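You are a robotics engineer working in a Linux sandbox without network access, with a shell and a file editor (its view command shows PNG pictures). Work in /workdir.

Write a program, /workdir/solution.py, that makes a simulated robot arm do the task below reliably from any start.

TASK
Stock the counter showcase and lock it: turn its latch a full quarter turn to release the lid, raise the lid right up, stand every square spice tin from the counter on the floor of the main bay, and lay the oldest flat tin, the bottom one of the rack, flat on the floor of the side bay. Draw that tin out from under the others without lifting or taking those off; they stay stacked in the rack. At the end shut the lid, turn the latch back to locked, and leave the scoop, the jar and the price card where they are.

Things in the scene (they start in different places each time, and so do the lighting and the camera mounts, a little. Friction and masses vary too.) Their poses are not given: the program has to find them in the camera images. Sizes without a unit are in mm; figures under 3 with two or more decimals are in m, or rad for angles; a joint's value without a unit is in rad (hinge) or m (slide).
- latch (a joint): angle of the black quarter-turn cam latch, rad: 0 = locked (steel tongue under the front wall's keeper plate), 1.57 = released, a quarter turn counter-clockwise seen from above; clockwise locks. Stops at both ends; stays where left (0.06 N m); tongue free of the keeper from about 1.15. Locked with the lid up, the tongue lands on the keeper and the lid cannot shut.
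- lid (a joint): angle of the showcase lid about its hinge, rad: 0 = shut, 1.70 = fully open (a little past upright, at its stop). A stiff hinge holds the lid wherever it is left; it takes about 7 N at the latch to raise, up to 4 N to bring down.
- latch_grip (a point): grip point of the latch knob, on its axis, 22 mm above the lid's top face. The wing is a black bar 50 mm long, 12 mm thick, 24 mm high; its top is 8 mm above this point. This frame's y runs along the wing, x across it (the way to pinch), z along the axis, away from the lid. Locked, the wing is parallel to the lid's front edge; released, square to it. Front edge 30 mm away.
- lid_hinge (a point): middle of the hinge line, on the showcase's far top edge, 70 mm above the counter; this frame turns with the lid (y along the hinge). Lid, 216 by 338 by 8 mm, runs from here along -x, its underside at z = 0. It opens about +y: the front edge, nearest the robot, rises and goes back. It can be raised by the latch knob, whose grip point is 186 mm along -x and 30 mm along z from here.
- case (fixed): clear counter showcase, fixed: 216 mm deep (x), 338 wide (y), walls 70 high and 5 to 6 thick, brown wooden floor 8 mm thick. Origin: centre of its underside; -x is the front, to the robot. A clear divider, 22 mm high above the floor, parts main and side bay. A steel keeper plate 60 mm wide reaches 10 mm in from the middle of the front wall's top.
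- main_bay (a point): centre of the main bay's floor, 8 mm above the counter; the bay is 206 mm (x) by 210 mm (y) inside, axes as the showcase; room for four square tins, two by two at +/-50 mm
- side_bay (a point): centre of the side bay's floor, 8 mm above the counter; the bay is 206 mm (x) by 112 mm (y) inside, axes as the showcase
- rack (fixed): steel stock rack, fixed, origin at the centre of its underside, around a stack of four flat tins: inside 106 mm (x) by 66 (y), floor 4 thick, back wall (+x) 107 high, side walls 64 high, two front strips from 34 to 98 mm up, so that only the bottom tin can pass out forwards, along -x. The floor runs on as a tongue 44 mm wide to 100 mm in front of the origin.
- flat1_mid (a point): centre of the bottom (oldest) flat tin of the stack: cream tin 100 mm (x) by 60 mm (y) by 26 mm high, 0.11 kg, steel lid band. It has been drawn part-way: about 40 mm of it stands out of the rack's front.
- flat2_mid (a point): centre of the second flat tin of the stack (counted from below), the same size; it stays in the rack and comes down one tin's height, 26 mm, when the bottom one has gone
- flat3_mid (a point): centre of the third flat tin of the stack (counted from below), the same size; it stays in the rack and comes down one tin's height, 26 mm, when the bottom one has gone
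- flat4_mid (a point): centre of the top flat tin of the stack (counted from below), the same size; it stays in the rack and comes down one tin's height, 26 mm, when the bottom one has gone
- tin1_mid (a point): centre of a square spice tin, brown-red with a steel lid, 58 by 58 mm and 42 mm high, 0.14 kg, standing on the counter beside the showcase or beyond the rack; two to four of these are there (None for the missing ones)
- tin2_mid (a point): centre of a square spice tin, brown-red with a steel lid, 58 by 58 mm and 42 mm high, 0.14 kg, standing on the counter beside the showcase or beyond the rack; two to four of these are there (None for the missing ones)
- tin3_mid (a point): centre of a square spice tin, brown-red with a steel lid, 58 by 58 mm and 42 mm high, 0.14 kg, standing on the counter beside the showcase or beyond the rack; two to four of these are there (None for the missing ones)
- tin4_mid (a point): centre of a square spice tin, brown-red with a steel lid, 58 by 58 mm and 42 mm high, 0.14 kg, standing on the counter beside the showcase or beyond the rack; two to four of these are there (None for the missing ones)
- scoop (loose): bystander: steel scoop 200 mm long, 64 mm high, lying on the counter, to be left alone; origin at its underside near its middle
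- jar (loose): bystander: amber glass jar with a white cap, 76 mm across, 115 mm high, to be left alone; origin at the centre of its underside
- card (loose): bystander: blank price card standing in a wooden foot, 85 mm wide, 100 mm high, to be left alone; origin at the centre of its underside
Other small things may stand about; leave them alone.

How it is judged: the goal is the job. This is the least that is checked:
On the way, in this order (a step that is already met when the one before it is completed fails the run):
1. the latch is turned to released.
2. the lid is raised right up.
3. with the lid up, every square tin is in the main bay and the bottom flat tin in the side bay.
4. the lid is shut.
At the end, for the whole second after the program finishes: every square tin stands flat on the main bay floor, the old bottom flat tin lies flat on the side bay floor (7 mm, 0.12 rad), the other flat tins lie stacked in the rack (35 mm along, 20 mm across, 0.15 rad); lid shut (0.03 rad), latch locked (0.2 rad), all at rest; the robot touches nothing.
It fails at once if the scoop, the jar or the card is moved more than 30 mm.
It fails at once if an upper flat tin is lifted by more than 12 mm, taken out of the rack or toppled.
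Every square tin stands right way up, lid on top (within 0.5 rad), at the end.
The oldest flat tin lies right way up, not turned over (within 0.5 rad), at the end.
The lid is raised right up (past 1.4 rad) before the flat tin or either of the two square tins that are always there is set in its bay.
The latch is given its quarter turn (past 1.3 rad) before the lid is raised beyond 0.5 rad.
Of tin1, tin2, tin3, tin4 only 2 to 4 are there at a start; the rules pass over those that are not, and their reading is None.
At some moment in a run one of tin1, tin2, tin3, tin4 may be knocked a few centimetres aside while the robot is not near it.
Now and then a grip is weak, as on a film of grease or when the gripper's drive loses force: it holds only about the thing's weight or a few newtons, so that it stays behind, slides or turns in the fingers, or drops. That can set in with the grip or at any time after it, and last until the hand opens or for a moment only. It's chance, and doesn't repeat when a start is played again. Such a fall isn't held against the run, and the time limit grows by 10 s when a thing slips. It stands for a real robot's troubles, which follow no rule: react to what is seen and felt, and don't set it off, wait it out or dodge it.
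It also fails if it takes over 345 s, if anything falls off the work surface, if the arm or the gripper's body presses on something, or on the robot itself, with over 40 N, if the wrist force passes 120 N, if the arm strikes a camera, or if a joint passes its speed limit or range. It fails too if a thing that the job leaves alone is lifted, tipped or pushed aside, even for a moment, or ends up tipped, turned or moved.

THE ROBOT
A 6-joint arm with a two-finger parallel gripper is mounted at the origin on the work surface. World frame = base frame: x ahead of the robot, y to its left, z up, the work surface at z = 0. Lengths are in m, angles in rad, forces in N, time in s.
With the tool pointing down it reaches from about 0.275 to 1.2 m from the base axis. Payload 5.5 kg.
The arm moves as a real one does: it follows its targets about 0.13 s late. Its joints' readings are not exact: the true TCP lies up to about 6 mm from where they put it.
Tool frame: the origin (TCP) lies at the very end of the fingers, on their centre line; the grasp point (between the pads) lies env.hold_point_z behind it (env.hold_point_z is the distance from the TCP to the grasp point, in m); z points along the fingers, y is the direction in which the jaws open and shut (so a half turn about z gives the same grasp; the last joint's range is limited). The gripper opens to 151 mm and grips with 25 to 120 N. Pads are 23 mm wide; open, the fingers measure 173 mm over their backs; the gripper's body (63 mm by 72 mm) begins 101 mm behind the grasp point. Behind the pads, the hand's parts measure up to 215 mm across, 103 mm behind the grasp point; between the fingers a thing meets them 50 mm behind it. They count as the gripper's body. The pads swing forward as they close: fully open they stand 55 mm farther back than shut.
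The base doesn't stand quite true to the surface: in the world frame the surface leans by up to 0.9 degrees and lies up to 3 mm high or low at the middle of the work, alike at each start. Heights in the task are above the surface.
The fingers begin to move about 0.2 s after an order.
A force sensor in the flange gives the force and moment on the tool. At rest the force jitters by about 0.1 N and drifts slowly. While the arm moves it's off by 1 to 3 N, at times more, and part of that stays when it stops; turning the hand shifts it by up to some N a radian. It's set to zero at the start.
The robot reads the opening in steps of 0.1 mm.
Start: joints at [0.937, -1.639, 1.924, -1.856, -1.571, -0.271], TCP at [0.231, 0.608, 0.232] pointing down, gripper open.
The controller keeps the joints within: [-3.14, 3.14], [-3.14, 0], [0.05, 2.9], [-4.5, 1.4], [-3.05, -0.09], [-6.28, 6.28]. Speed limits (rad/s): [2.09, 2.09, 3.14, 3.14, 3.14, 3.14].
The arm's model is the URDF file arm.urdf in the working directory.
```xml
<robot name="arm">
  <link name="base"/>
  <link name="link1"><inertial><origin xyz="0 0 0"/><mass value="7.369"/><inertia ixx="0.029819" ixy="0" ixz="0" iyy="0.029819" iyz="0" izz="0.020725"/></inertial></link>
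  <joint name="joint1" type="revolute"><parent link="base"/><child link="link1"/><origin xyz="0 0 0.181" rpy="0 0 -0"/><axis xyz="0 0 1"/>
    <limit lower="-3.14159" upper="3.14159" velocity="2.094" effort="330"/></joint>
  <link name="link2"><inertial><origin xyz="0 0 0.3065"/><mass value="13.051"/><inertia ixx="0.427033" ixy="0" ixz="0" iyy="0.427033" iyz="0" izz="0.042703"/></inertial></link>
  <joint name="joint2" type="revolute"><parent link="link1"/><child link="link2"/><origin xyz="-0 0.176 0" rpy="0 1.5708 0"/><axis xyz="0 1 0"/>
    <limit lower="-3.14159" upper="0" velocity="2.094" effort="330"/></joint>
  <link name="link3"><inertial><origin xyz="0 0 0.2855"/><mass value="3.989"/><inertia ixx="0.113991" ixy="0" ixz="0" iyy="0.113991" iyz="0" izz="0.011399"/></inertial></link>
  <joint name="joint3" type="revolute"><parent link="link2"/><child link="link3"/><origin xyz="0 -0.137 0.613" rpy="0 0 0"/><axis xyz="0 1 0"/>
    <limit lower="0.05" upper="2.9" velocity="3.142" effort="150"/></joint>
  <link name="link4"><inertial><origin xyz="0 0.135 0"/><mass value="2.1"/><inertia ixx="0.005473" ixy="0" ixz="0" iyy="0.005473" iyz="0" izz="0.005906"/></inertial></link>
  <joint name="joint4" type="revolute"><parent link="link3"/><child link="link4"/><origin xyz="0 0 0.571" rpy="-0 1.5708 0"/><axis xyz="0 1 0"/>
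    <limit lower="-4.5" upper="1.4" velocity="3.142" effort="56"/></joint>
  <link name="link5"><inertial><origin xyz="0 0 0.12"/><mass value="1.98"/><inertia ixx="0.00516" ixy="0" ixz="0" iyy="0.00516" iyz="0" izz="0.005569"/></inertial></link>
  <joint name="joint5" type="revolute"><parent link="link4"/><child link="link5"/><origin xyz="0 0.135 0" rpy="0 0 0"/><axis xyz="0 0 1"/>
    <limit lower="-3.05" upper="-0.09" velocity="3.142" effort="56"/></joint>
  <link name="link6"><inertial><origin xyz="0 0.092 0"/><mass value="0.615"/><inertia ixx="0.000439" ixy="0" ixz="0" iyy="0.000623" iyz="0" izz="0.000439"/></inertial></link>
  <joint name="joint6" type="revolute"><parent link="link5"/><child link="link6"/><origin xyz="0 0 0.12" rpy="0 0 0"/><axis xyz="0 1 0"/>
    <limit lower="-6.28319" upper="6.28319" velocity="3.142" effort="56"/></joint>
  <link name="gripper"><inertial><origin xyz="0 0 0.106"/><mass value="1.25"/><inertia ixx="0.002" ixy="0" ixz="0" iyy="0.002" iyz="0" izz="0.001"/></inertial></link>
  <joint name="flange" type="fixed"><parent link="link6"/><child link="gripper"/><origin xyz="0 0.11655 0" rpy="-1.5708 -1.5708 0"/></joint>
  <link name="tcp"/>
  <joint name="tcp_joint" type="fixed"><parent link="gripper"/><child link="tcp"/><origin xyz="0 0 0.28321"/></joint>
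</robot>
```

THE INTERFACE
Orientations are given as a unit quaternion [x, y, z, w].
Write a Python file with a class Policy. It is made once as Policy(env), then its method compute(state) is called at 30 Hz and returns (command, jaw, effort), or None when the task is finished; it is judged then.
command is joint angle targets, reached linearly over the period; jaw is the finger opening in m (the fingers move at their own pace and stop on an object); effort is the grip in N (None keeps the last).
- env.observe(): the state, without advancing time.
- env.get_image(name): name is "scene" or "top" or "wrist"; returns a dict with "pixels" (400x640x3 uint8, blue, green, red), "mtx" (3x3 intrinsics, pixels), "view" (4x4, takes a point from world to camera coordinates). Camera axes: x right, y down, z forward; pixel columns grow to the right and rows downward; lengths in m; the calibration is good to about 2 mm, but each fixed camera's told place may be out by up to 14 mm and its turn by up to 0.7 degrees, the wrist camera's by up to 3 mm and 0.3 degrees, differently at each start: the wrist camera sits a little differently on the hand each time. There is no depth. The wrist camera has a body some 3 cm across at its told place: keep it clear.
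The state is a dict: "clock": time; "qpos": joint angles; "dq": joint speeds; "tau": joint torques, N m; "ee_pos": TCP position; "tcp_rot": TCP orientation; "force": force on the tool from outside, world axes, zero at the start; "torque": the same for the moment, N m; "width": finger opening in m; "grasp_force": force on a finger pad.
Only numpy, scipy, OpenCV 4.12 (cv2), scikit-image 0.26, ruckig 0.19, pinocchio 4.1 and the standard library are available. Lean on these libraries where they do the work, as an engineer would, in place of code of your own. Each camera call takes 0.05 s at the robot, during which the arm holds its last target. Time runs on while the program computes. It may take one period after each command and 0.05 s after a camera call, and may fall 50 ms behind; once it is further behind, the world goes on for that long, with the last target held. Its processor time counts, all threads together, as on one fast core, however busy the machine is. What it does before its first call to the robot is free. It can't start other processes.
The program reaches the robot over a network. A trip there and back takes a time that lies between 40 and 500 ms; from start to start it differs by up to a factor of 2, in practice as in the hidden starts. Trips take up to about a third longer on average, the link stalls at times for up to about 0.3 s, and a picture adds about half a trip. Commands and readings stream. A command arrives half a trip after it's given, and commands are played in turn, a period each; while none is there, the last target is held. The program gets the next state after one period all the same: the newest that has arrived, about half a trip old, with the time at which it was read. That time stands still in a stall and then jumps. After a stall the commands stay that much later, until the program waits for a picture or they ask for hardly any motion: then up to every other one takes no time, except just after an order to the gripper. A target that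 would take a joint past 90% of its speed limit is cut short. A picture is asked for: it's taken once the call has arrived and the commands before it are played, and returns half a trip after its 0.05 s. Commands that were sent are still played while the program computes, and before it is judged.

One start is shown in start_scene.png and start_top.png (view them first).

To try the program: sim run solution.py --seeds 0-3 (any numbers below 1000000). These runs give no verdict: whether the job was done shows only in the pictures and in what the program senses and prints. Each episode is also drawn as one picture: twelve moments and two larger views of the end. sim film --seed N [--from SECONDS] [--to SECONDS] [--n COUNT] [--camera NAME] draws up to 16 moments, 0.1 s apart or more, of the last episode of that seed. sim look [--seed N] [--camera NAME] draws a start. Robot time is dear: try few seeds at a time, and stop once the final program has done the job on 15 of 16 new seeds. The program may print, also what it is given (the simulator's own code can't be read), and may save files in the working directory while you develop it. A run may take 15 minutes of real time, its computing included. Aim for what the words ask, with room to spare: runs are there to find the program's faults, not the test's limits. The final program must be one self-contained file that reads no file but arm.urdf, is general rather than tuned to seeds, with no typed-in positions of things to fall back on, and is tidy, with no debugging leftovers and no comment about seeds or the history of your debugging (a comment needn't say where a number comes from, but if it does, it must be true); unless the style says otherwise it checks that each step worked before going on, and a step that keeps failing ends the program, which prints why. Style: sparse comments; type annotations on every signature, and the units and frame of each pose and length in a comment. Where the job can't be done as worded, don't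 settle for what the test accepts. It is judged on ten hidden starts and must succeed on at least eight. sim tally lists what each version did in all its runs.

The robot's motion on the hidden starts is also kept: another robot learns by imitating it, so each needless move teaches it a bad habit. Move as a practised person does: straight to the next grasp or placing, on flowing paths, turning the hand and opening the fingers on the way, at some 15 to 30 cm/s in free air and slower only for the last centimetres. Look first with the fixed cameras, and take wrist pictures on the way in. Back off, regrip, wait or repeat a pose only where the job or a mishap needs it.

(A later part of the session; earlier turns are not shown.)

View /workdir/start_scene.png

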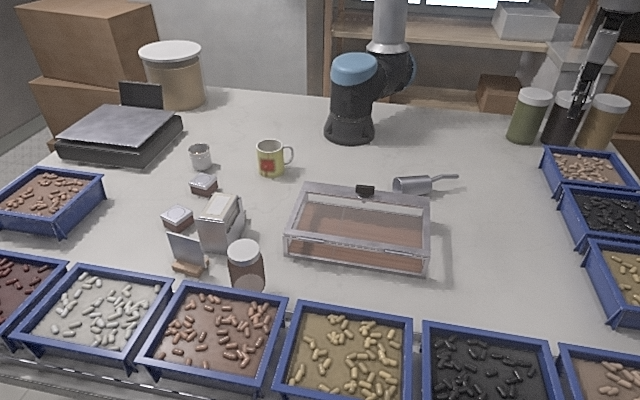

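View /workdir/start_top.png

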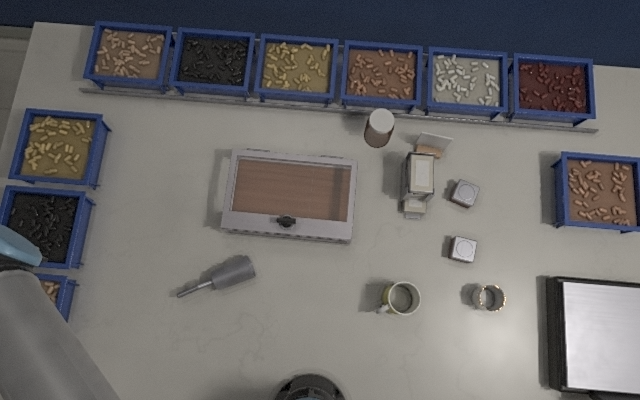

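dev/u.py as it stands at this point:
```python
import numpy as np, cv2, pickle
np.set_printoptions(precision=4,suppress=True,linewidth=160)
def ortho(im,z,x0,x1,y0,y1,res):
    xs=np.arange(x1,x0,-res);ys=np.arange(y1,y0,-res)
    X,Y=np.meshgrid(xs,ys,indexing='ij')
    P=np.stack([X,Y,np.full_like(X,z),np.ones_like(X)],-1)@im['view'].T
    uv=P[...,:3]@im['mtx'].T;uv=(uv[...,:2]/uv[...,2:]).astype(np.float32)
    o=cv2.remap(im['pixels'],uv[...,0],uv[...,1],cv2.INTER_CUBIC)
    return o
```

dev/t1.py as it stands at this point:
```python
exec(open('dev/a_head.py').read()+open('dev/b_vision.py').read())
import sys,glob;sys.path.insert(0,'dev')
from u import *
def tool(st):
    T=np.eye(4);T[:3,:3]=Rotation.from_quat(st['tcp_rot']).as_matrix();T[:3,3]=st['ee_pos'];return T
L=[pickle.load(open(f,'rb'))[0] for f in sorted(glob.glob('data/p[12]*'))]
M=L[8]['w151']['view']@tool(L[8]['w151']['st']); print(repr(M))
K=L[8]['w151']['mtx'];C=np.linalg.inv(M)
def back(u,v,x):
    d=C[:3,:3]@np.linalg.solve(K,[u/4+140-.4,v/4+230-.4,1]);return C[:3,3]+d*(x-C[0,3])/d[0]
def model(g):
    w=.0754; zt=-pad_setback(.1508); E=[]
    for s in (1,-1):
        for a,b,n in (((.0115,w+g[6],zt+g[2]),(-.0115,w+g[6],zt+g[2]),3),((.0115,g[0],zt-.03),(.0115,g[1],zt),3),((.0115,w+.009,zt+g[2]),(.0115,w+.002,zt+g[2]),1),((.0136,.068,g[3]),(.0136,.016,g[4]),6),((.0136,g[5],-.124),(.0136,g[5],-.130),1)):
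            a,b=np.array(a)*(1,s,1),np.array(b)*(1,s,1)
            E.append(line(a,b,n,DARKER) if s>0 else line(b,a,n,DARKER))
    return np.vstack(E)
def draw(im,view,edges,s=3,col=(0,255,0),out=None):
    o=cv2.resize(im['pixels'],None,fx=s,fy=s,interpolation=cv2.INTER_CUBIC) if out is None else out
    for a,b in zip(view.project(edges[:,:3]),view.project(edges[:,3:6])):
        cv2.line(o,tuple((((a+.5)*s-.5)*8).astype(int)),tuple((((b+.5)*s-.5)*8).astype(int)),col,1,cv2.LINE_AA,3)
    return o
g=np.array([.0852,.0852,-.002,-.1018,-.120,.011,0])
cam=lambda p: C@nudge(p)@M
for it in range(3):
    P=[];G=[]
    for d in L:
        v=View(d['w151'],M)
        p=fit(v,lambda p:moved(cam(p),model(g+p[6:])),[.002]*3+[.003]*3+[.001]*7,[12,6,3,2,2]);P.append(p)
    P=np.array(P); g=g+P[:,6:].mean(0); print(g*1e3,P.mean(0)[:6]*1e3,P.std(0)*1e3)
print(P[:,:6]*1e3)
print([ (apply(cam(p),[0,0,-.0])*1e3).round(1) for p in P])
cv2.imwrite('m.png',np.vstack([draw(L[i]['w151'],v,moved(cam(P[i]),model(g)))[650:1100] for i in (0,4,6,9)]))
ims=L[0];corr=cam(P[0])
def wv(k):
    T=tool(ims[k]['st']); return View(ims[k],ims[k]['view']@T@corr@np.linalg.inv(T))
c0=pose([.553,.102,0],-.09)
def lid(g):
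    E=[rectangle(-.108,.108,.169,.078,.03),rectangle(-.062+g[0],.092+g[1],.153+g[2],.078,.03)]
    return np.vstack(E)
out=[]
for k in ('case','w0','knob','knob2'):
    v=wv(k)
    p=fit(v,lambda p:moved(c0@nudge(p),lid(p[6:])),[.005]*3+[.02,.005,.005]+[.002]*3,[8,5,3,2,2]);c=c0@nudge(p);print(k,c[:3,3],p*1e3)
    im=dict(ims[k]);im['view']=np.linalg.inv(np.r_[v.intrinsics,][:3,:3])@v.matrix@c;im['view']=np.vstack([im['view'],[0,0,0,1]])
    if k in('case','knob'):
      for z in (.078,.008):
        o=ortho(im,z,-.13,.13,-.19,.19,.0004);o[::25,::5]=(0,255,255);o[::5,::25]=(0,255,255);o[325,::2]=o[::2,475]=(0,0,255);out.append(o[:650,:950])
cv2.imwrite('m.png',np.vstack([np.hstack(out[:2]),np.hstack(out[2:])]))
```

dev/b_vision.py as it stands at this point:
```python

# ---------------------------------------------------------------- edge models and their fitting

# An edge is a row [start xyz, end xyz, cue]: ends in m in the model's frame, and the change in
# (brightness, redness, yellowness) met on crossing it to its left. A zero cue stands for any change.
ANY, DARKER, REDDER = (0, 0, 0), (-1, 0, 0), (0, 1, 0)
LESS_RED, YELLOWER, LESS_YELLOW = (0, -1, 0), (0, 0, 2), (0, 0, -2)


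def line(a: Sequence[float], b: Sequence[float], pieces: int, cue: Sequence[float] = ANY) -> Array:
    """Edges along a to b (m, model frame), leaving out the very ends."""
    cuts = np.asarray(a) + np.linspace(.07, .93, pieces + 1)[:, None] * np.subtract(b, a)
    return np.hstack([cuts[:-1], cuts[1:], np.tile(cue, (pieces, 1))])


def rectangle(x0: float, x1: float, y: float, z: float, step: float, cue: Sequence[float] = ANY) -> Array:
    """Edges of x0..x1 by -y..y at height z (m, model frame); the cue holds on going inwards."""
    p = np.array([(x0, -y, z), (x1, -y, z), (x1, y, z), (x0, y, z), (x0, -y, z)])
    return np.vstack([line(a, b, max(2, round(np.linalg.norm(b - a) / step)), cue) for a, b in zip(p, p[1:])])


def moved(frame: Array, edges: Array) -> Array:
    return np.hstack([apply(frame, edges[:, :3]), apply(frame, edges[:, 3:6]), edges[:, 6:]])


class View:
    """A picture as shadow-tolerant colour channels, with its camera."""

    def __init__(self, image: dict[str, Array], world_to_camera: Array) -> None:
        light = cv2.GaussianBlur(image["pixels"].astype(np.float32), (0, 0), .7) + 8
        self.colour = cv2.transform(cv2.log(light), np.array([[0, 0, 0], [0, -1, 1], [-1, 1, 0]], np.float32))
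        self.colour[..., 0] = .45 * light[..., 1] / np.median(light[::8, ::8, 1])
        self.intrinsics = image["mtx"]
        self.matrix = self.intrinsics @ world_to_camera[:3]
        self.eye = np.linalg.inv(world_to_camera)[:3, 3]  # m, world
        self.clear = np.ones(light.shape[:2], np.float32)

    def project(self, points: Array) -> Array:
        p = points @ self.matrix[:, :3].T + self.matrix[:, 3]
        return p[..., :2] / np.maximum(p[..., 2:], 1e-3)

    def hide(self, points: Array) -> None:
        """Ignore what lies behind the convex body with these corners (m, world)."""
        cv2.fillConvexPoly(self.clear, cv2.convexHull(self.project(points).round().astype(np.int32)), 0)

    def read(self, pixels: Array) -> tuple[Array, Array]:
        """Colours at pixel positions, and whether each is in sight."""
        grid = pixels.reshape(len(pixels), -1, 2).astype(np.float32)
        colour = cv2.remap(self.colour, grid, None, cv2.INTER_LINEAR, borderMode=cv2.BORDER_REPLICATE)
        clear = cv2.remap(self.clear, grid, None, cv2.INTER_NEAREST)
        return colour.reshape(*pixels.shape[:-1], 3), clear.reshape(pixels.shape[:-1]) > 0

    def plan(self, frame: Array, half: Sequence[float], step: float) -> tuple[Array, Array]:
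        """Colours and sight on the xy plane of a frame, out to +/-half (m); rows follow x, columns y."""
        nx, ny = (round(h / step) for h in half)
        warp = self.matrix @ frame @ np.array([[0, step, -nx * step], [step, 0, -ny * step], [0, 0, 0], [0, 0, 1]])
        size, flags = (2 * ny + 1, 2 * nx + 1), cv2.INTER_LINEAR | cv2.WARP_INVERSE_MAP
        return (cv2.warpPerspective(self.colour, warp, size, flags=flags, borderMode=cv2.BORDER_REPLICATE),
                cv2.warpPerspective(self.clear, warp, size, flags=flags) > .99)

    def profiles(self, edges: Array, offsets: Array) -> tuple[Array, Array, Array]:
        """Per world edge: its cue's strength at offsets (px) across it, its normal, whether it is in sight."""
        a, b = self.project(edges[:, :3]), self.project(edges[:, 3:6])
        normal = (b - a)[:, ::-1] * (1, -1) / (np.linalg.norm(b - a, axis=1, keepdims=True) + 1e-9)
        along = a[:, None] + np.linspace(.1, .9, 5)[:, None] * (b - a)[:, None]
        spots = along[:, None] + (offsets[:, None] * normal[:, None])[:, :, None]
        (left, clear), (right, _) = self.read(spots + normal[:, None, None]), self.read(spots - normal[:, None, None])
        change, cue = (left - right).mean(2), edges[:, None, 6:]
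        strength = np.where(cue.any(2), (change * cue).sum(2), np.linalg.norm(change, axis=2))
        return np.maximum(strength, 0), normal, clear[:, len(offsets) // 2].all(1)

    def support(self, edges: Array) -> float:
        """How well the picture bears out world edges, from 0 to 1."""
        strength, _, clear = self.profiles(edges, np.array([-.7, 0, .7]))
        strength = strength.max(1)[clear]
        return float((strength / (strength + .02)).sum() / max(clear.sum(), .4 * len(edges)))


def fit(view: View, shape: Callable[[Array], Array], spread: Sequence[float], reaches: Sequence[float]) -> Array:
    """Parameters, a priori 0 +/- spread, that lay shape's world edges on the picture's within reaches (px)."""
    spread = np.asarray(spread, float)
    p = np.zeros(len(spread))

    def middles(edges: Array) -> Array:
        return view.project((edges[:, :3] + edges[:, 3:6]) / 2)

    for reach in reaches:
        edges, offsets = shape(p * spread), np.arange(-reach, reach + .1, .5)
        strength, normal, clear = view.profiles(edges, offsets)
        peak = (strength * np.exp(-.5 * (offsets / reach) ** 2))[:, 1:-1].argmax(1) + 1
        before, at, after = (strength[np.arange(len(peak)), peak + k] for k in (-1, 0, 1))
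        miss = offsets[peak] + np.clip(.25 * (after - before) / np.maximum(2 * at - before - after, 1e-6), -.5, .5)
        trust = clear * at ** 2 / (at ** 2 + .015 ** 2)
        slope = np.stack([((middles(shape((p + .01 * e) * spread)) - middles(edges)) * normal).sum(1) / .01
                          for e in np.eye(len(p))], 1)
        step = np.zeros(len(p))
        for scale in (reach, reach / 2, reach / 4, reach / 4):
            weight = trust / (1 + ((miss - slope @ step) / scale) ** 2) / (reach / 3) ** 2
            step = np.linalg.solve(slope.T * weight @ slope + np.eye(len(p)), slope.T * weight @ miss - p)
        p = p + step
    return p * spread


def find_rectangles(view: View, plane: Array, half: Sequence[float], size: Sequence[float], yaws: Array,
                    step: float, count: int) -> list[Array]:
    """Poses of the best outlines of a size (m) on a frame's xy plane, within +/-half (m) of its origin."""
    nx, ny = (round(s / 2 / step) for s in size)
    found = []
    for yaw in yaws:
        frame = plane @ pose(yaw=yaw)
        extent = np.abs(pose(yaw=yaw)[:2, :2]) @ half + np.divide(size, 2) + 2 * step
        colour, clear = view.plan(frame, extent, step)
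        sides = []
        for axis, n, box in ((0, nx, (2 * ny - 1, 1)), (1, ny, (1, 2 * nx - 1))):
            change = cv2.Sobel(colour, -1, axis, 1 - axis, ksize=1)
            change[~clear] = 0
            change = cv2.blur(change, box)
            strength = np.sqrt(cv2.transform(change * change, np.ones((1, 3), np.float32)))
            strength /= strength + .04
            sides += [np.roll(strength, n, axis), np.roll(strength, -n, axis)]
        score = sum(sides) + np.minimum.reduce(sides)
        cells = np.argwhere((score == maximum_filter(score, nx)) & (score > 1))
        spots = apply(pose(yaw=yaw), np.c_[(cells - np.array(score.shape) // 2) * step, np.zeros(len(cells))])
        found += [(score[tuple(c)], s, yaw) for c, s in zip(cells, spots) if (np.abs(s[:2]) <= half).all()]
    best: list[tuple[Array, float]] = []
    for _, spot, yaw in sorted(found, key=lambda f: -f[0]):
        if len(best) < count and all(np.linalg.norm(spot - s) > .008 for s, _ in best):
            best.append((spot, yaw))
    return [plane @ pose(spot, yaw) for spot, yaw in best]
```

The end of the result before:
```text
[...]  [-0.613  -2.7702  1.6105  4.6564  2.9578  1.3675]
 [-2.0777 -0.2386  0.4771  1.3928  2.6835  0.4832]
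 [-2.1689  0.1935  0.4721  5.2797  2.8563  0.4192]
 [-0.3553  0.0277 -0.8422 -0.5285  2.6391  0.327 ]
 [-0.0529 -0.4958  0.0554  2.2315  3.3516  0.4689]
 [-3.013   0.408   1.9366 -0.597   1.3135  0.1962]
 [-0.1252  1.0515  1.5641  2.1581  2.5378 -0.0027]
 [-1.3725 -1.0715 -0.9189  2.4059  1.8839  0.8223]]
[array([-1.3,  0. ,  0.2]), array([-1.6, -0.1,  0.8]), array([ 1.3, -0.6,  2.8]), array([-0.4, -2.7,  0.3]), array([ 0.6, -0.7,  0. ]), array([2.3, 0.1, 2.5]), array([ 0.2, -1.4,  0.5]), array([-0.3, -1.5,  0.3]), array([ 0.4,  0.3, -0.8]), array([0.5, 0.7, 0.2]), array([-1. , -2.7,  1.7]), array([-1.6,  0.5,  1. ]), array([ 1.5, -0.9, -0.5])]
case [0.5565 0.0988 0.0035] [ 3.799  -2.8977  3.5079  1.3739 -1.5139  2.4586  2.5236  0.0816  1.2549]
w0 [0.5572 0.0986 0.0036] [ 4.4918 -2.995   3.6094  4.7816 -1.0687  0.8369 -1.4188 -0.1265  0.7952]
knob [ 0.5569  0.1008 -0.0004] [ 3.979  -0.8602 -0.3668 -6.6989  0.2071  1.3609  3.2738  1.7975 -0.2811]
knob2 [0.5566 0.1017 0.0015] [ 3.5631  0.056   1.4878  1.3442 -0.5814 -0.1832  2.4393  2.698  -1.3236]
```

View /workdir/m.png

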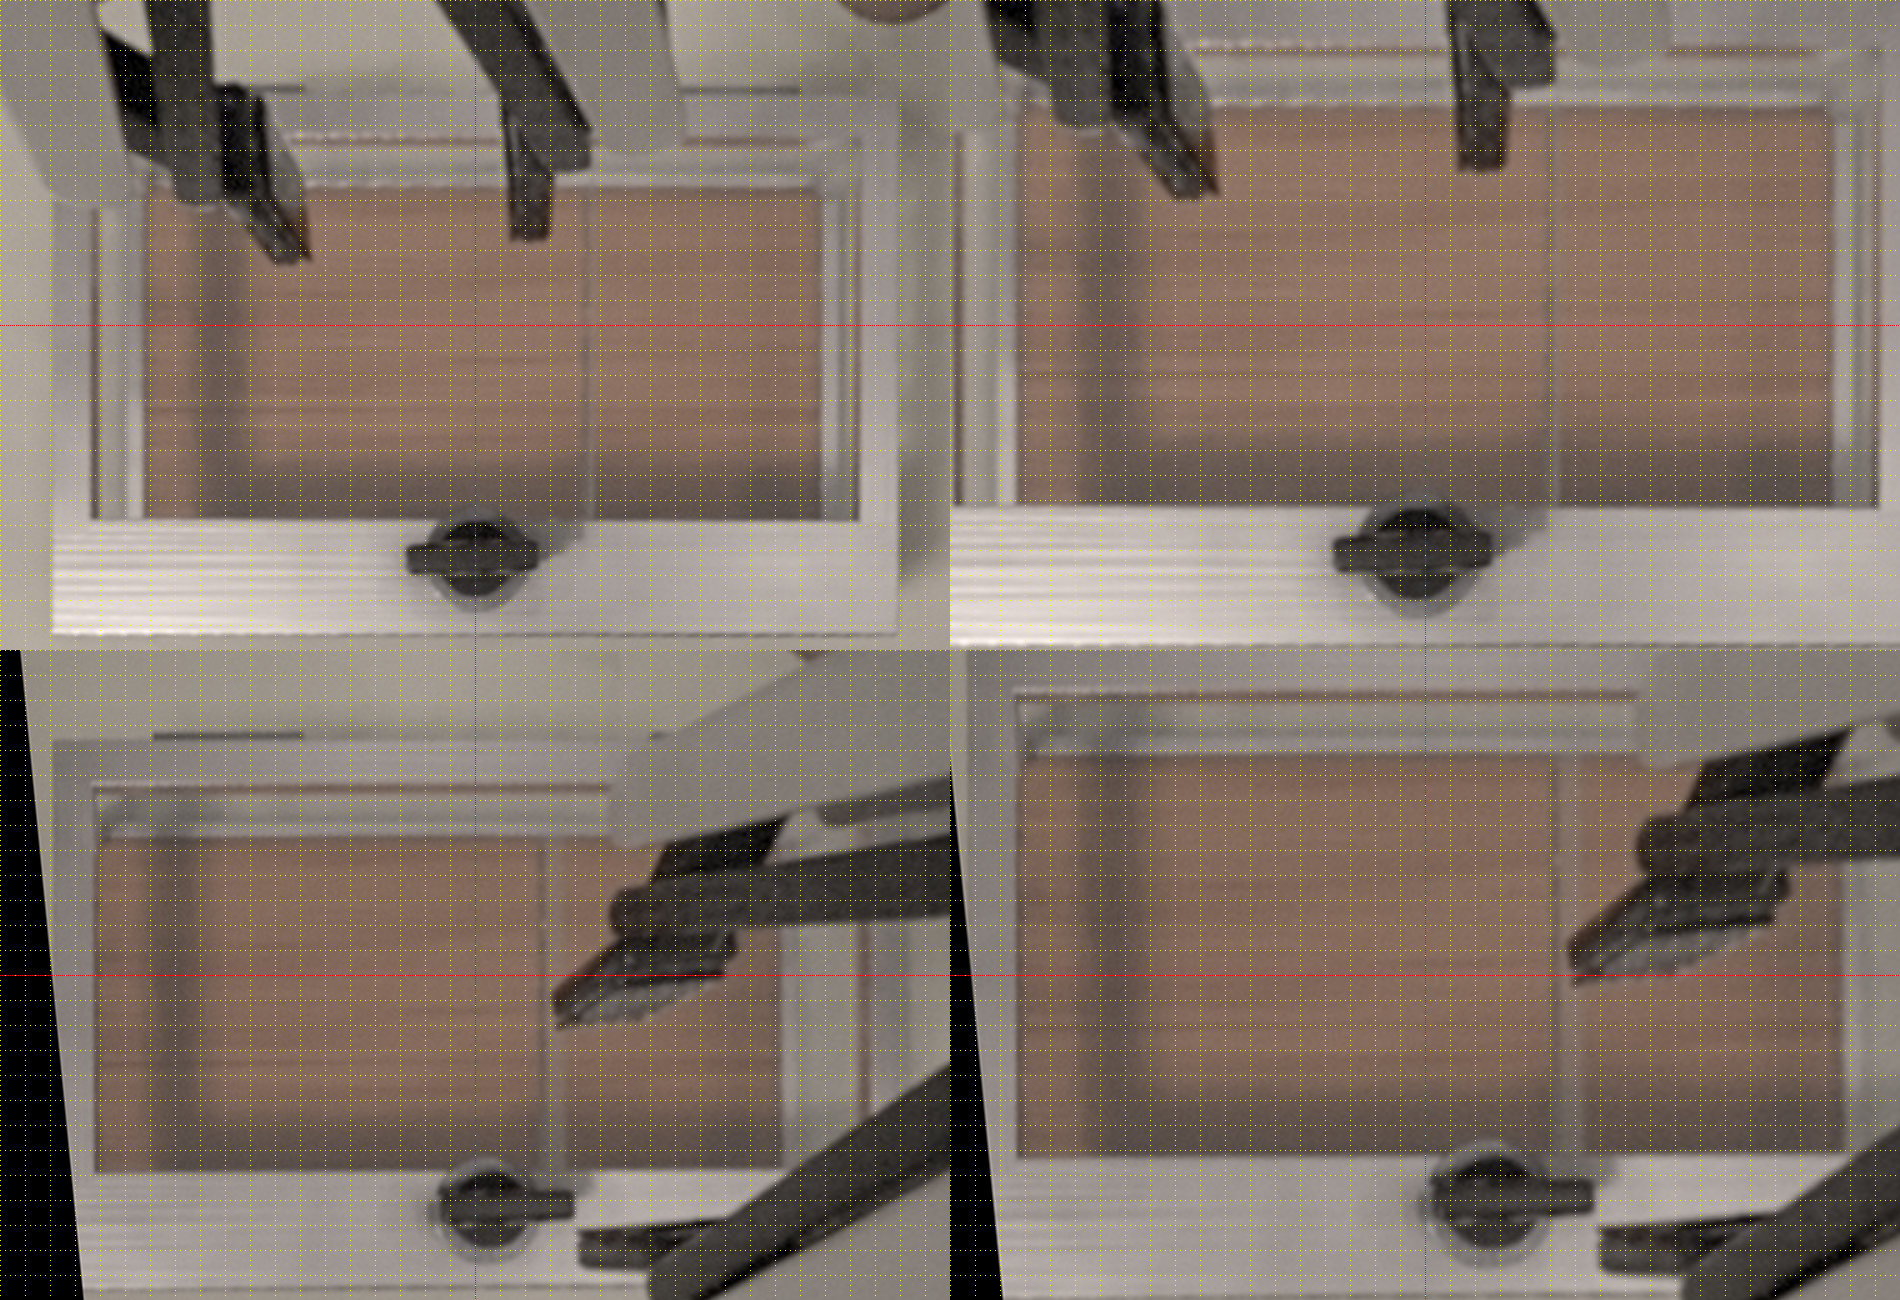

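```bash
cd /workdir; python3 - <<'E'
s=open('dev/b_vision.py').read()
s=s.replace('''        self.intrinsics = image["mtx"]
        self.matrix = self.intrinsics @ world_to_camera[:3]
''','''        tints = self.colour[::8, ::8, 1:].reshape(-1, 2)
        self.colour[..., 1:] -= np.median(tints[np.abs(tints).max(1) < .2], axis=0)
        self.matrix = image["mtx"] @ world_to_camera[:3]
''').replace('''    def plan(''','''    def tint(self, points: Array) -> Array:
        """Median colour at those points (m, world) that are in sight; NaN if too few are."""
        colour, clear = self.read(self.project(points))
        return np.median(colour[clear], axis=0) if clear.sum() > 2 else np.full(3, np.nan)

    def plan(''')
open('dev/b_vision.py','w').write(s)
E
cat > dev/c_things.py <<'E'

# ---------------------------------------------------------------- the things, and finding them

# Case frame: origin at the centre of the showcase's underside, so its xy plane is the counter. All in m.
FLOOR, WALL = .008, .070
HINGE = (.108, 0, WALL)
MAIN_BAY, SIDE_BAY = np.array([0, .058]), np.array([0, -.107])
MAIN_HALF, SIDE_HALF = np.array([.103, .105]), np.array([.103, .056])
LID_UP, RELEASED = 1.70, np.pi / 2
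KNOB = (-.186, 0, .030)  # m, lid frame
SQUARE, FLAT = np.array([.058, .058, .042]), np.array([.100, .060, .026])  # m; a tin's origin is its centre
RACK_FLOOR, RACK_FRONT = .004, -.056  # m, rack frame

# The hand frame is the tool frame turned half about y: z up the hand, x away from the wrist camera.
HAND_TO_TOOL = pose(pitch=np.pi)


class Failure(Exception):
    """The job cannot go on."""


def lid_pose(case: Array, angle: float) -> Array:
    return case @ pose(HINGE, pitch=angle)


def hand_parts(width: float) -> list[Array]:
    """Corners (m, hand frame) of convex bodies that make up the hand at an opening (m)."""
    y, z = width / 2, pad_setback(width)
    outlines = ([(.012, y, z), (.012, y + .011, z), (.012, y + .011, z + .037), (.012, y, z + .037)],
                [(.014, y, z + .037), (.014, y + .011, z + .037), (.014, y + .024, z + .055), (.014, y, z + .07)],
                [(.021, y + .016, z + .055), (.021, y + .032, z + .062), (.021, .036, .15), (.014, .002, .125),
                 (.014, y + .002, z + .045)])
    fingers = [np.vstack([np.multiply(o, (1, side, 1)), np.multiply(o, (-1, side, 1))])
               for o in outlines for side in (1, -1)]
    return fingers + [corners((.063, .072, .025)) + (0, 0, .16)]


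def calibrate_wrist(image: dict[str, Array], hand: Array) -> Array:
    """Correction (camera frame) of the wrist camera's told pose, from the outline of the fully open fingers."""
    outline = (((11.5, 75.8, 57.3), (-11.5, 75.8, 57.3), 3), ((-11.5, 85.2, 87), (-11.5, 84.9, 57.3), 3),
               ((-11.5, 84.4, 57.3), (-11.5, 77.4, 57.3), 1), ((-13.6, 68, 101.9), (-13.6, 16, 118.9), 6),
               ((-13.6, 8.3, 124), (-13.6, 8.3, 130), 1))  # mm, hand frame
    edges = []
    for k, (a, b, pieces) in enumerate(outline):
        a, b = np.multiply((b, a) if k == 0 else (a, b), MM)
        edges += [line(a, b, pieces, DARKER), line(b * (1, -1, 1), a * (1, -1, 1), pieces, DARKER)]
    seen, back = moved(image["view"] @ hand, np.vstack(edges)), np.linalg.inv(image["view"])
    return nudge(fit(View(image, image["view"]), lambda p: moved(back @ nudge(p), seen),
                     [.002] * 3 + [.002] * 3, (12, 6, 3, 2)))


LID_EDGES = np.vstack([rectangle(-.216, 0, .169, .008, .03), rectangle(-.170, -.016, .153, .008, .03, REDDER)])
WING_EDGES = moved(pose(yaw=RELEASED), rectangle(-.025, .025, .006, .008, .012, DARKER))
FLOOR_EDGES = rectangle(-.103, .103, .163, FLOOR, .025, REDDER)


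def wing_edges(lid: Array, latch: float) -> Array:
    return moved(lid @ pose(KNOB, latch), WING_EDGES)


def seen_through(edges: Array, eye: Array, z: float, x0: float, x1: float, y: float) -> Array:
    """Which edges are seen from eye through the opening x0..x1 by -y..y at height z (all m, one frame)."""
    mid = (edges[:, :3] + edges[:, 3:6]) / 2
    cut = mid + (eye - mid) * ((z - mid[:, 2]) / (eye[2] - mid[:, 2]))[:, None]
    return (cut[:, 0] > x0) & (cut[:, 0] < x1) & (np.abs(cut[:, 1]) < y)


def centre_on_knob(view: View, case: Array, reach: float) -> Array:
    """The shut case's pose, shifted by up to reach (m) to put its knob on the darkest spot."""
    colour, clear = view.plan(lid_pose(case, 0) @ pose(KNOB) @ pose((0, 0, -.006)), (reach + .012,) * 2, MM)
    light = cv2.GaussianBlur(np.where(clear, np.minimum(colour[..., 0], .3), .3).astype(np.float32), (0, 0), 10)
    cell = np.unravel_index(light.argmin(), light.shape)
    return case @ pose((*((cell - np.array(light.shape) // 2) * MM), 0))


def find_case(top: View) -> Array:
    """Rough pose of the shut showcase: the largest patch of wood in front of the robot."""
    plane, step = pose((.55, 0, .078)), .003
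    colour, _ = top.plan(plane, (.25, .55), step)
    wood = cv2.morphologyEx((colour[..., 1] > .11).astype(np.uint8), cv2.MORPH_OPEN, np.ones((3, 3), np.uint8))
    patches, _ = cv2.findContours(wood, cv2.RETR_EXTERNAL, cv2.CHAIN_APPROX_SIMPLE)
    if not patches:
        raise Failure("the showcase is not to be seen")
    (col, row), _, angle = cv2.minAreaRect(max(patches, key=cv2.contourArea))
    middle = apply(plane, (*(((row, col) - np.array(wood.shape) // 2) * step), -.078))
    case = centre_on_knob(top, pose(middle, -wrap(np.radians(angle), np.pi / 2)) @ pose((-.012, 0, 0)), .03)
    p = fit(top, lambda p: moved(lid_pose(case @ pose((p[0], p[1], 0), p[2]), 0), LID_EDGES), (.005, .005, .03), (3, 2))
    return case @ pose((p[0], p[1], 0), p[2])


def fit_shut_case(view: View, rough: Array) -> tuple[Array, float]:
    """Pose of the shut showcase from a wrist picture, and the picture's support for it."""
    case = centre_on_knob(view, rough, .035)
    for spread, reaches in (((.006, .006, .004, .02, .003, .003), (7, 4)), ((.003,) * 3 + (.008,) * 3, (3, 2, 1.5))):
        inside = seen_through(FLOOR_EDGES, apply(np.linalg.inv(case), view.eye), .078, -.056, .086, .147)
        edges = np.vstack([moved(pose(HINGE), LID_EDGES), FLOOR_EDGES[inside]])
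        case = case @ nudge(fit(view, lambda p: moved(case @ nudge(p), edges), spread, reaches))
    return case, view.support(moved(case, edges))


def fit_open_case(view: View, case: Array) -> Array:
    """The open showcase's pose as seen from here; the arm's errors differ a little from place to place."""
    eye = apply(np.linalg.inv(case), view.eye)
    rim = rectangle(-.103, .103, .163, WALL, .025, REDDER)
    under = seen_through(rim, eye, FLOOR, -.099, .099, .159) & (np.abs(rim[:, 1]) > .05)
    edges = np.vstack([FLOOR_EDGES[seen_through(FLOOR_EDGES, eye, WALL, -.098, .098, .158)], rim[under]])
    return case @ nudge(fit(view, lambda p: moved(case @ nudge(p), edges), (.002, .002, .001, .004, .002, .002), (4, 2)))


def read_lid(view: View, case: Array, low: float = 0, high: float = LID_UP) -> float:
    """The lid's angle, looked for between low and high."""
    edges = np.vstack([LID_EDGES * ([1] * 6 + [0] * 3), wing_edges(np.eye(4), RELEASED)])
    angles = np.arange(low, high + .011, .008)
    best = max(angles, key=lambda a: view.support(moved(lid_pose(case, a), edges)))
    return float(best)


def read_latch(view: View, lid: Array) -> float:
    """The latch's angle, from the outline of its wing."""
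    def darkness(angle: float) -> float:
        ends = [(x, y, .008) for x in (-.003, 0, .003) for y in (-.023, -.021, -.019, .019, .021, .023)]
        colour, clear = view.read(view.project(apply(lid @ pose(KNOB, angle), ends)))
        return view.support(wing_edges(lid, angle)) - 2 * float(np.where(clear, colour[:, 0], .25).mean())

    return float(max(np.arange(0, RELEASED + .02, RELEASED / 48), key=darkness))


def face_frames(size: Array) -> list[tuple[Array, Array]]:
    """Pose (box frame, z outwards; y up on the sides) and size (m) of each face of a box, the top first."""
    sides = [(pose(yaw=k * np.pi / 2) @ pose((size[k % 2] / 2, 0, 0), np.pi / 2, 0, np.pi / 2), size[[1 - k % 2, 2]])
             for k in range(4)]
    return [(pose((0, 0, size[2] / 2)), size[:2]), *sides, (pose((0, 0, -size[2] / 2), roll=np.pi), size[:2])]


def facing(view: View, face: Array) -> float:
    """Cosine between a face's normal and the way to the camera."""
    way = view.eye - face[:3, 3]
    return float(face[:3, 2] @ way / np.linalg.norm(way))


def patch(x: float, y: float) -> Array:
    """Points spread over +/-x by +/-y (m) of a frame's xy plane."""
    return np.array([(a * x, b * y, 0) for a in np.linspace(-1, 1, 5) for b in np.linspace(-1, 1, 5)])


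BAND = .009  # m, depth of a square tin's steel lid
SQUARE_FACES = [(frame, rectangle(-.029, .029, .029, 0, .015)) if k == 0 else
                (frame, rectangle(-.028, .028, .028, 0, .015, REDDER)) if k == 5 else
                (frame @ pose((0, -BAND / 2, -.0005)), rectangle(-.028, .028, .021 - BAND / 2, 0, .015, REDDER))
                for k, (frame, _) in enumerate(face_frames(SQUARE))]


def square_edges(view: View, tin: Array) -> Array:
    """The edges (tin frame) that a square tin shows to the camera."""
    return np.vstack([moved(face, edges) for face, edges in SQUARE_FACES if facing(view, tin @ face) > .1])


def square_score(view: View, tin: Array) -> float:
    """How much the picture looks like a square tin at this pose, from 0 to 1."""
    red = [(facing(view, tin @ face), view.tint(apply(tin @ face, patch(.02, .02 if k % 5 == 0 else .009)))[1])
           for k, (face, _) in enumerate(SQUARE_FACES)]
    if red[0][0] > .25 and not red[0][1] < .12:
        return 0
    if any(cosine > .2 and redness < .1 for cosine, redness in red[1:]):
        return 0
    return view.support(moved(tin, square_edges(view, tin)))


def settle(view: View, thing: Array, edges: Array, height: float, reaches: Sequence[float]) -> Array:
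    """A resting thing's pose fitted by its edges (own frame); height (m) is how unsure its level is."""
    def shifted(p: Array) -> Array:
        return pose(thing[:3, 3] + p[:3], p[3]) @ pose(-thing[:3, 3]) @ thing

    return shifted(fit(view, lambda p: moved(shifted(p), edges), (.004, .004, height, .1), reaches))


def find_squares(view: View, ground: Array, half: Sequence[float], step: float, count: int) -> list[tuple[float, Array]]:
    """Scores and poses of the square tins that stand on a frame's xy plane, within +/-half (m) of its origin."""
    found = []
    for lid in find_rectangles(view, ground @ pose((0, 0, SQUARE[2])), half, SQUARE[:2],
                               np.radians(np.arange(-45, 45, 10)), step, count):
        tin = lid @ pose((0, 0, -SQUARE[2] / 2))
        if square_score(view, tin) > .3:
            tin = settle(view, tin, square_edges(view, tin), .001, (3, 2))
            found.append((square_score(view, tin), tin))
    return apart(found, .05)


def apart(found: list[tuple[float, Array]], gap: float) -> list[tuple[float, Array]]:
    """The best-scored poses that lie more than gap (m) from each other."""
    kept: list[tuple[float, Array]] = []
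    for score, thing in sorted(found, key=lambda f: -f[0]):
        if all(distance(thing, other) > gap for _, other in kept):
            kept.append((score, thing))
    return kept


def distance(a: Array, b: Array) -> float:
    """Level distance (m) between two poses."""
    return float(np.linalg.norm(a[:2, 3] - b[:2, 3]))


FLAT_TOP = np.vstack([rectangle(-.048, .048, .028, FLAT[2] / 2, .012, YELLOWER),
                      rectangle(-.035, .035, .018, FLAT[2] / 2, .012, LESS_YELLOW)])
TOP_OF_STACK = RACK_FLOOR + 3.5 * FLAT[2]


def find_flats(view: View, ground: Array, half: Sequence[float], yaws: Array, step: float,
               count: int) -> list[tuple[float, Array]]:
    """Scores and poses of flat tins that lie on a frame's xy plane, within +/-half (m) of its origin."""
    found = []
    for lid in find_rectangles(view, ground @ pose((0, 0, FLAT[2])), half, FLAT[:2], yaws, step, count):
        tin = settle(view, lid @ pose((0, 0, -FLAT[2] / 2)), FLAT_TOP, .001, (3, 2))
        found.append((view.support(moved(tin, FLAT_TOP)), tin))
    return apart(found, .05)

E
cat > dev/lib.py <<'E'
exec(''.join(open(f'dev/{n}.py').read() for n in ('a_head','b_vision','c_things')))
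import sys,glob,time;sys.path.insert(0,'dev')
from u import *
def handof(st):
    T=np.eye(4);T[:3,:3]=Rotation.from_quat(st['tcp_rot']).as_matrix();T[:3,3]=st['ee_pos'];return T@HAND_TO_TOOL
def draw(im,view,edges,s=2,col=(0,255,0),out=None):
    o=cv2.resize(im['pixels'],None,fx=s,fy=s,interpolation=cv2.INTER_CUBIC) if out is None else out
    if out is None:
        for c in cv2.findContours((cv2.resize(view.clear,None,fx=s,fy=s)<.5).astype(np.uint8),cv2.RETR_LIST,1)[0]: cv2.polylines(o,[c],True,(255,100,0),1)
    for a,b in zip(view.project(edges[:,:3]),view.project(edges[:,3:6])):
        cv2.line(o,tuple((((a+.5)*s-.5)*8).clip(-1e5,1e5).astype(int)),tuple((((b+.5)*s-.5)*8).clip(-1e5,1e5).astype(int)),col,1,cv2.LINE_AA,3)
    return o
def sheet(L,n=2,f='m.png'):
    L=list(L)
    while len(L)%n: L.append(L[0]*0)
    cv2.imwrite(f,np.vstack([np.hstack(L[i:i+n]) for i in range(0,len(L),n)]))
E
cat > dev/t2.py <<'E'
exec(open('dev/lib.py').read())
L=[pickle.load(open(f,'rb'))[0] for f in sorted(glob.glob('data/p[12]*'))]
for d in L:
    t=time.time();v=View(d['top'],d['top']['view']);c=find_case(v);t1=time.time()
    sq=find_squares(v,pose(c[:3,3]),(.22,.62),.003,40);t2=time.time()
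    fl=find_flats(v,c@pose((0,0,.082)),(.2,.5),np.radians(np.arange(-20,21,8)),.003,12);t3=time.time()
    print(c[:2,3],round(heading(c),3),round(v.support(moved(lid_pose(c,0),LID_EDGES)),2),'T %.2f %.2f %.2f'%(t1-t,t2-t1,t3-t2))
    print('   ',[(round(s,2),*(p[:2,3]*100).round().astype(int).tolist()) for s,p in sq],[(round(s,2),*(p[:2,3]*100).round().astype(int).tolist()) for s,p in fl[:2]])
    if d is L[0]: c0=c
ims=L[0];fix=calibrate_wrist(ims['w151'],handof(ims['w151']['st']));print(fix)
mount=ims['w151']['view']@handof(ims['w151']['st'])
def wv(k):
    v=View(ims[k],fix@ims[k]['view']);H=np.linalg.inv(ims[k]['view'])@mount
    for p in hand_parts(ims[k]['st']['width']): v.hide(apply(H,p))
    return v
O=[]
for k in ('case','w0','knob2a','knob2','knob'):
    v=wv(k);t=time.time();c,s=fit_shut_case(v,c0);a=read_latch(v,lid_pose(c,0));print(k,c[:3,3],pin.rpy.matrixToRpy(c[:3,:3]),s,a,read_lid(v,c),time.time()-t)
O.append(draw(ims[k],v,np.vstack([moved(lid_pose(c,0),LID_EDGES),wing_edges(lid_pose(c,0),a),moved(c,FLOOR_EDGES)])))
for k in ('tinL','tinR','rack'):
    v=wv(k);t=time.time();sq=find_squares(v,pose((*ims[k]['x'][:2],0)),(.15,.2),.002,8);print(k,[(round(s,2),p[:3,3],heading(p)) for s,p in sq],time.time()-t)
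    fl=find_flats(v,pose((.6,-.2,.082)),(.05,.05),np.radians(np.arange(-20,21,8)),.002,3);print([(round(s,2),p[:3,3]) for s,p in fl])
    O.append(draw(ims[k],v,np.vstack([moved(p,square_edges(v,p)) for s,p in sq]+[moved(p,FLAT_TOP) for s,p in fl[:1]])))
sheet([o[:,250:1200] for o in O])
E
python3 dev/t2.py
```

View /workdir/m.png

```text
[0.5475 0.0985] -0.105 0.7 T 0.03 0.14 0.05
    [(0.67, 58, 41)] [(0.54, 62, -22), (0.36, 69, 58)]
[0.5384 0.1018] -0.085 0.76 T 0.01 0.11 0.05
    [(0.79, 59, 41), (0.65, 46, -36)] [(0.62, 62, -22), (0.32, 65, 58)]
[0.5387 0.1043] -0.101 0.65 T 0.01 0.12 0.05
    [(0.67, 57, 40), (0.45, 36, -20)] [(0.65, 59, -23), (0.46, 45, 61)]
[0.5226 0.1403] 0.094 0.72 T 0.01 0.12 0.05
    [(0.6, 56, -34), (0.52, 69, 75)] [(0.61, 59, -21), (0.44, 64, 63)]
[0.5204 0.0862] 0.016 0.75 T 0.01 0.12 0.05
    [(0.51, 30, -22)] [(0.69, 60, -24), (0.38, 72, -29)]
[0.5429 0.1156] -0.052 0.72 T 0.01 0.14 0.06
    [(0.81, 45, 40), (0.79, 45, -36), (0.54, 71, 73), (0.41, 52, -21)] [(0.63, 58, -23), (0.41, 43, 61)]
[0.5245 0.1198] -0.045 0.7 T 0.01 0.13 0.05
    [(0.65, 59, -38), (0.56, 45, 13), (0, 72, 74)] [(0.59, 60, -22), (0.47, 57, 62)]
[0.5296 0.1175] 0.052 0.75 T 0.01 0.12 0.05
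    [] [(0.59, 62, -24), (0.44, 65, 61)]
[0.531  0.0976] -0.023 0.65 T 0.01 0.12 0.05
    [(0, 55, -23)] [(0.47, 62, -23), (0.38, 72, -13)]
[0.5607 0.1031] 0.051 0.67 T 0.01 0.13 0.05
    [(0.81, 46, 42), (0.39, 56, -21)] [(0.56, 63, -21), (0.38, 73, -13)]
[0.5475 0.096 ] -0.083 0.66 T 0.01 0.13 0.05
    [(0.7, 34, 14)] [(0.55, 60, -23), (0.41, 72, -26)]
[0.5044 0.1041] -0.1 0.7 T 0.01 0.13 0.06
    [(0.6, 29, -21), (0.4, 51, -21)] [(0.6, 58, -22), (0.44, 40, 62)]
[0.5252 0.1294] -0.066 0.71 T 0.01 0.13 0.05
    [(0.85, 43, -35), (0.7, 58, -38)] [(0.6, 60, -22), (0.5, 55, 63)]
[[ 1.     -0.0008  0.0009 -0.0002]
 [ 0.0008  1.      0.0001  0.0011]
 [-0.0009 -0.0001  1.      0.0006]
 [ 0.      0.      0.      1.    ]]
case [0.5412 0.1005 0.0032] [ 0.0063  0.0033 -0.0881] 0.6908847604892325 0.06544984694978735 0.008 0.04813075065612793
w0 [0.5409 0.1003 0.0022] [ 0.0056  0.0106 -0.0888] 0.660175297845696 0.032724923474893676 0.016 0.04815554618835449
knob2a [0.5417 0.1015 0.0014] [ 0.0001 -0.0031 -0.0924] 0.6860347139904269 0.0 0.008 0.04853010177612305
knob2 [0.5418 0.0987 0.001 ] [ 0.0056 -0.0046 -0.0905] 0.6725702721969987 0.0 0.016 0.04958820343017578
knob [0.5411 0.1011 0.0025] [-0.0003  0.0028 -0.0919] 0.6980827576116536 0.0 0.0 0.04945850372314453
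tinL [(0.57, array([0.5768, 0.4175, 0.0212]), -0.19191707336273486)] 0.054461002349853516
[]
tinR [(0.76, array([ 0.4576, -0.3792,  0.0206]), -0.10892048142882638), (0.72, array([ 0.5966, -0.3729,  0.0208]), -0.11747039626789826)] 0.05049252510070801
[(0.4, array([ 0.6174, -0.2184,  0.0951])), (0.12, array([ 0.6269, -0.1533,  0.0948]))]
rack [(0.7, array([ 0.5993, -0.3763,  0.0205]), -0.16908477687908918), (0.66, array([ 0.4571, -0.3804,  0.0205]), -0.13925143039245477)] 0.05109739303588867
[(0.63, array([ 0.6196, -0.215 ,  0.0953])), (0.2, array([ 0.586 , -0.1725,  0.095 ])), (0.2, array([ 0.6348, -0.1591,  0.0951]))]
```

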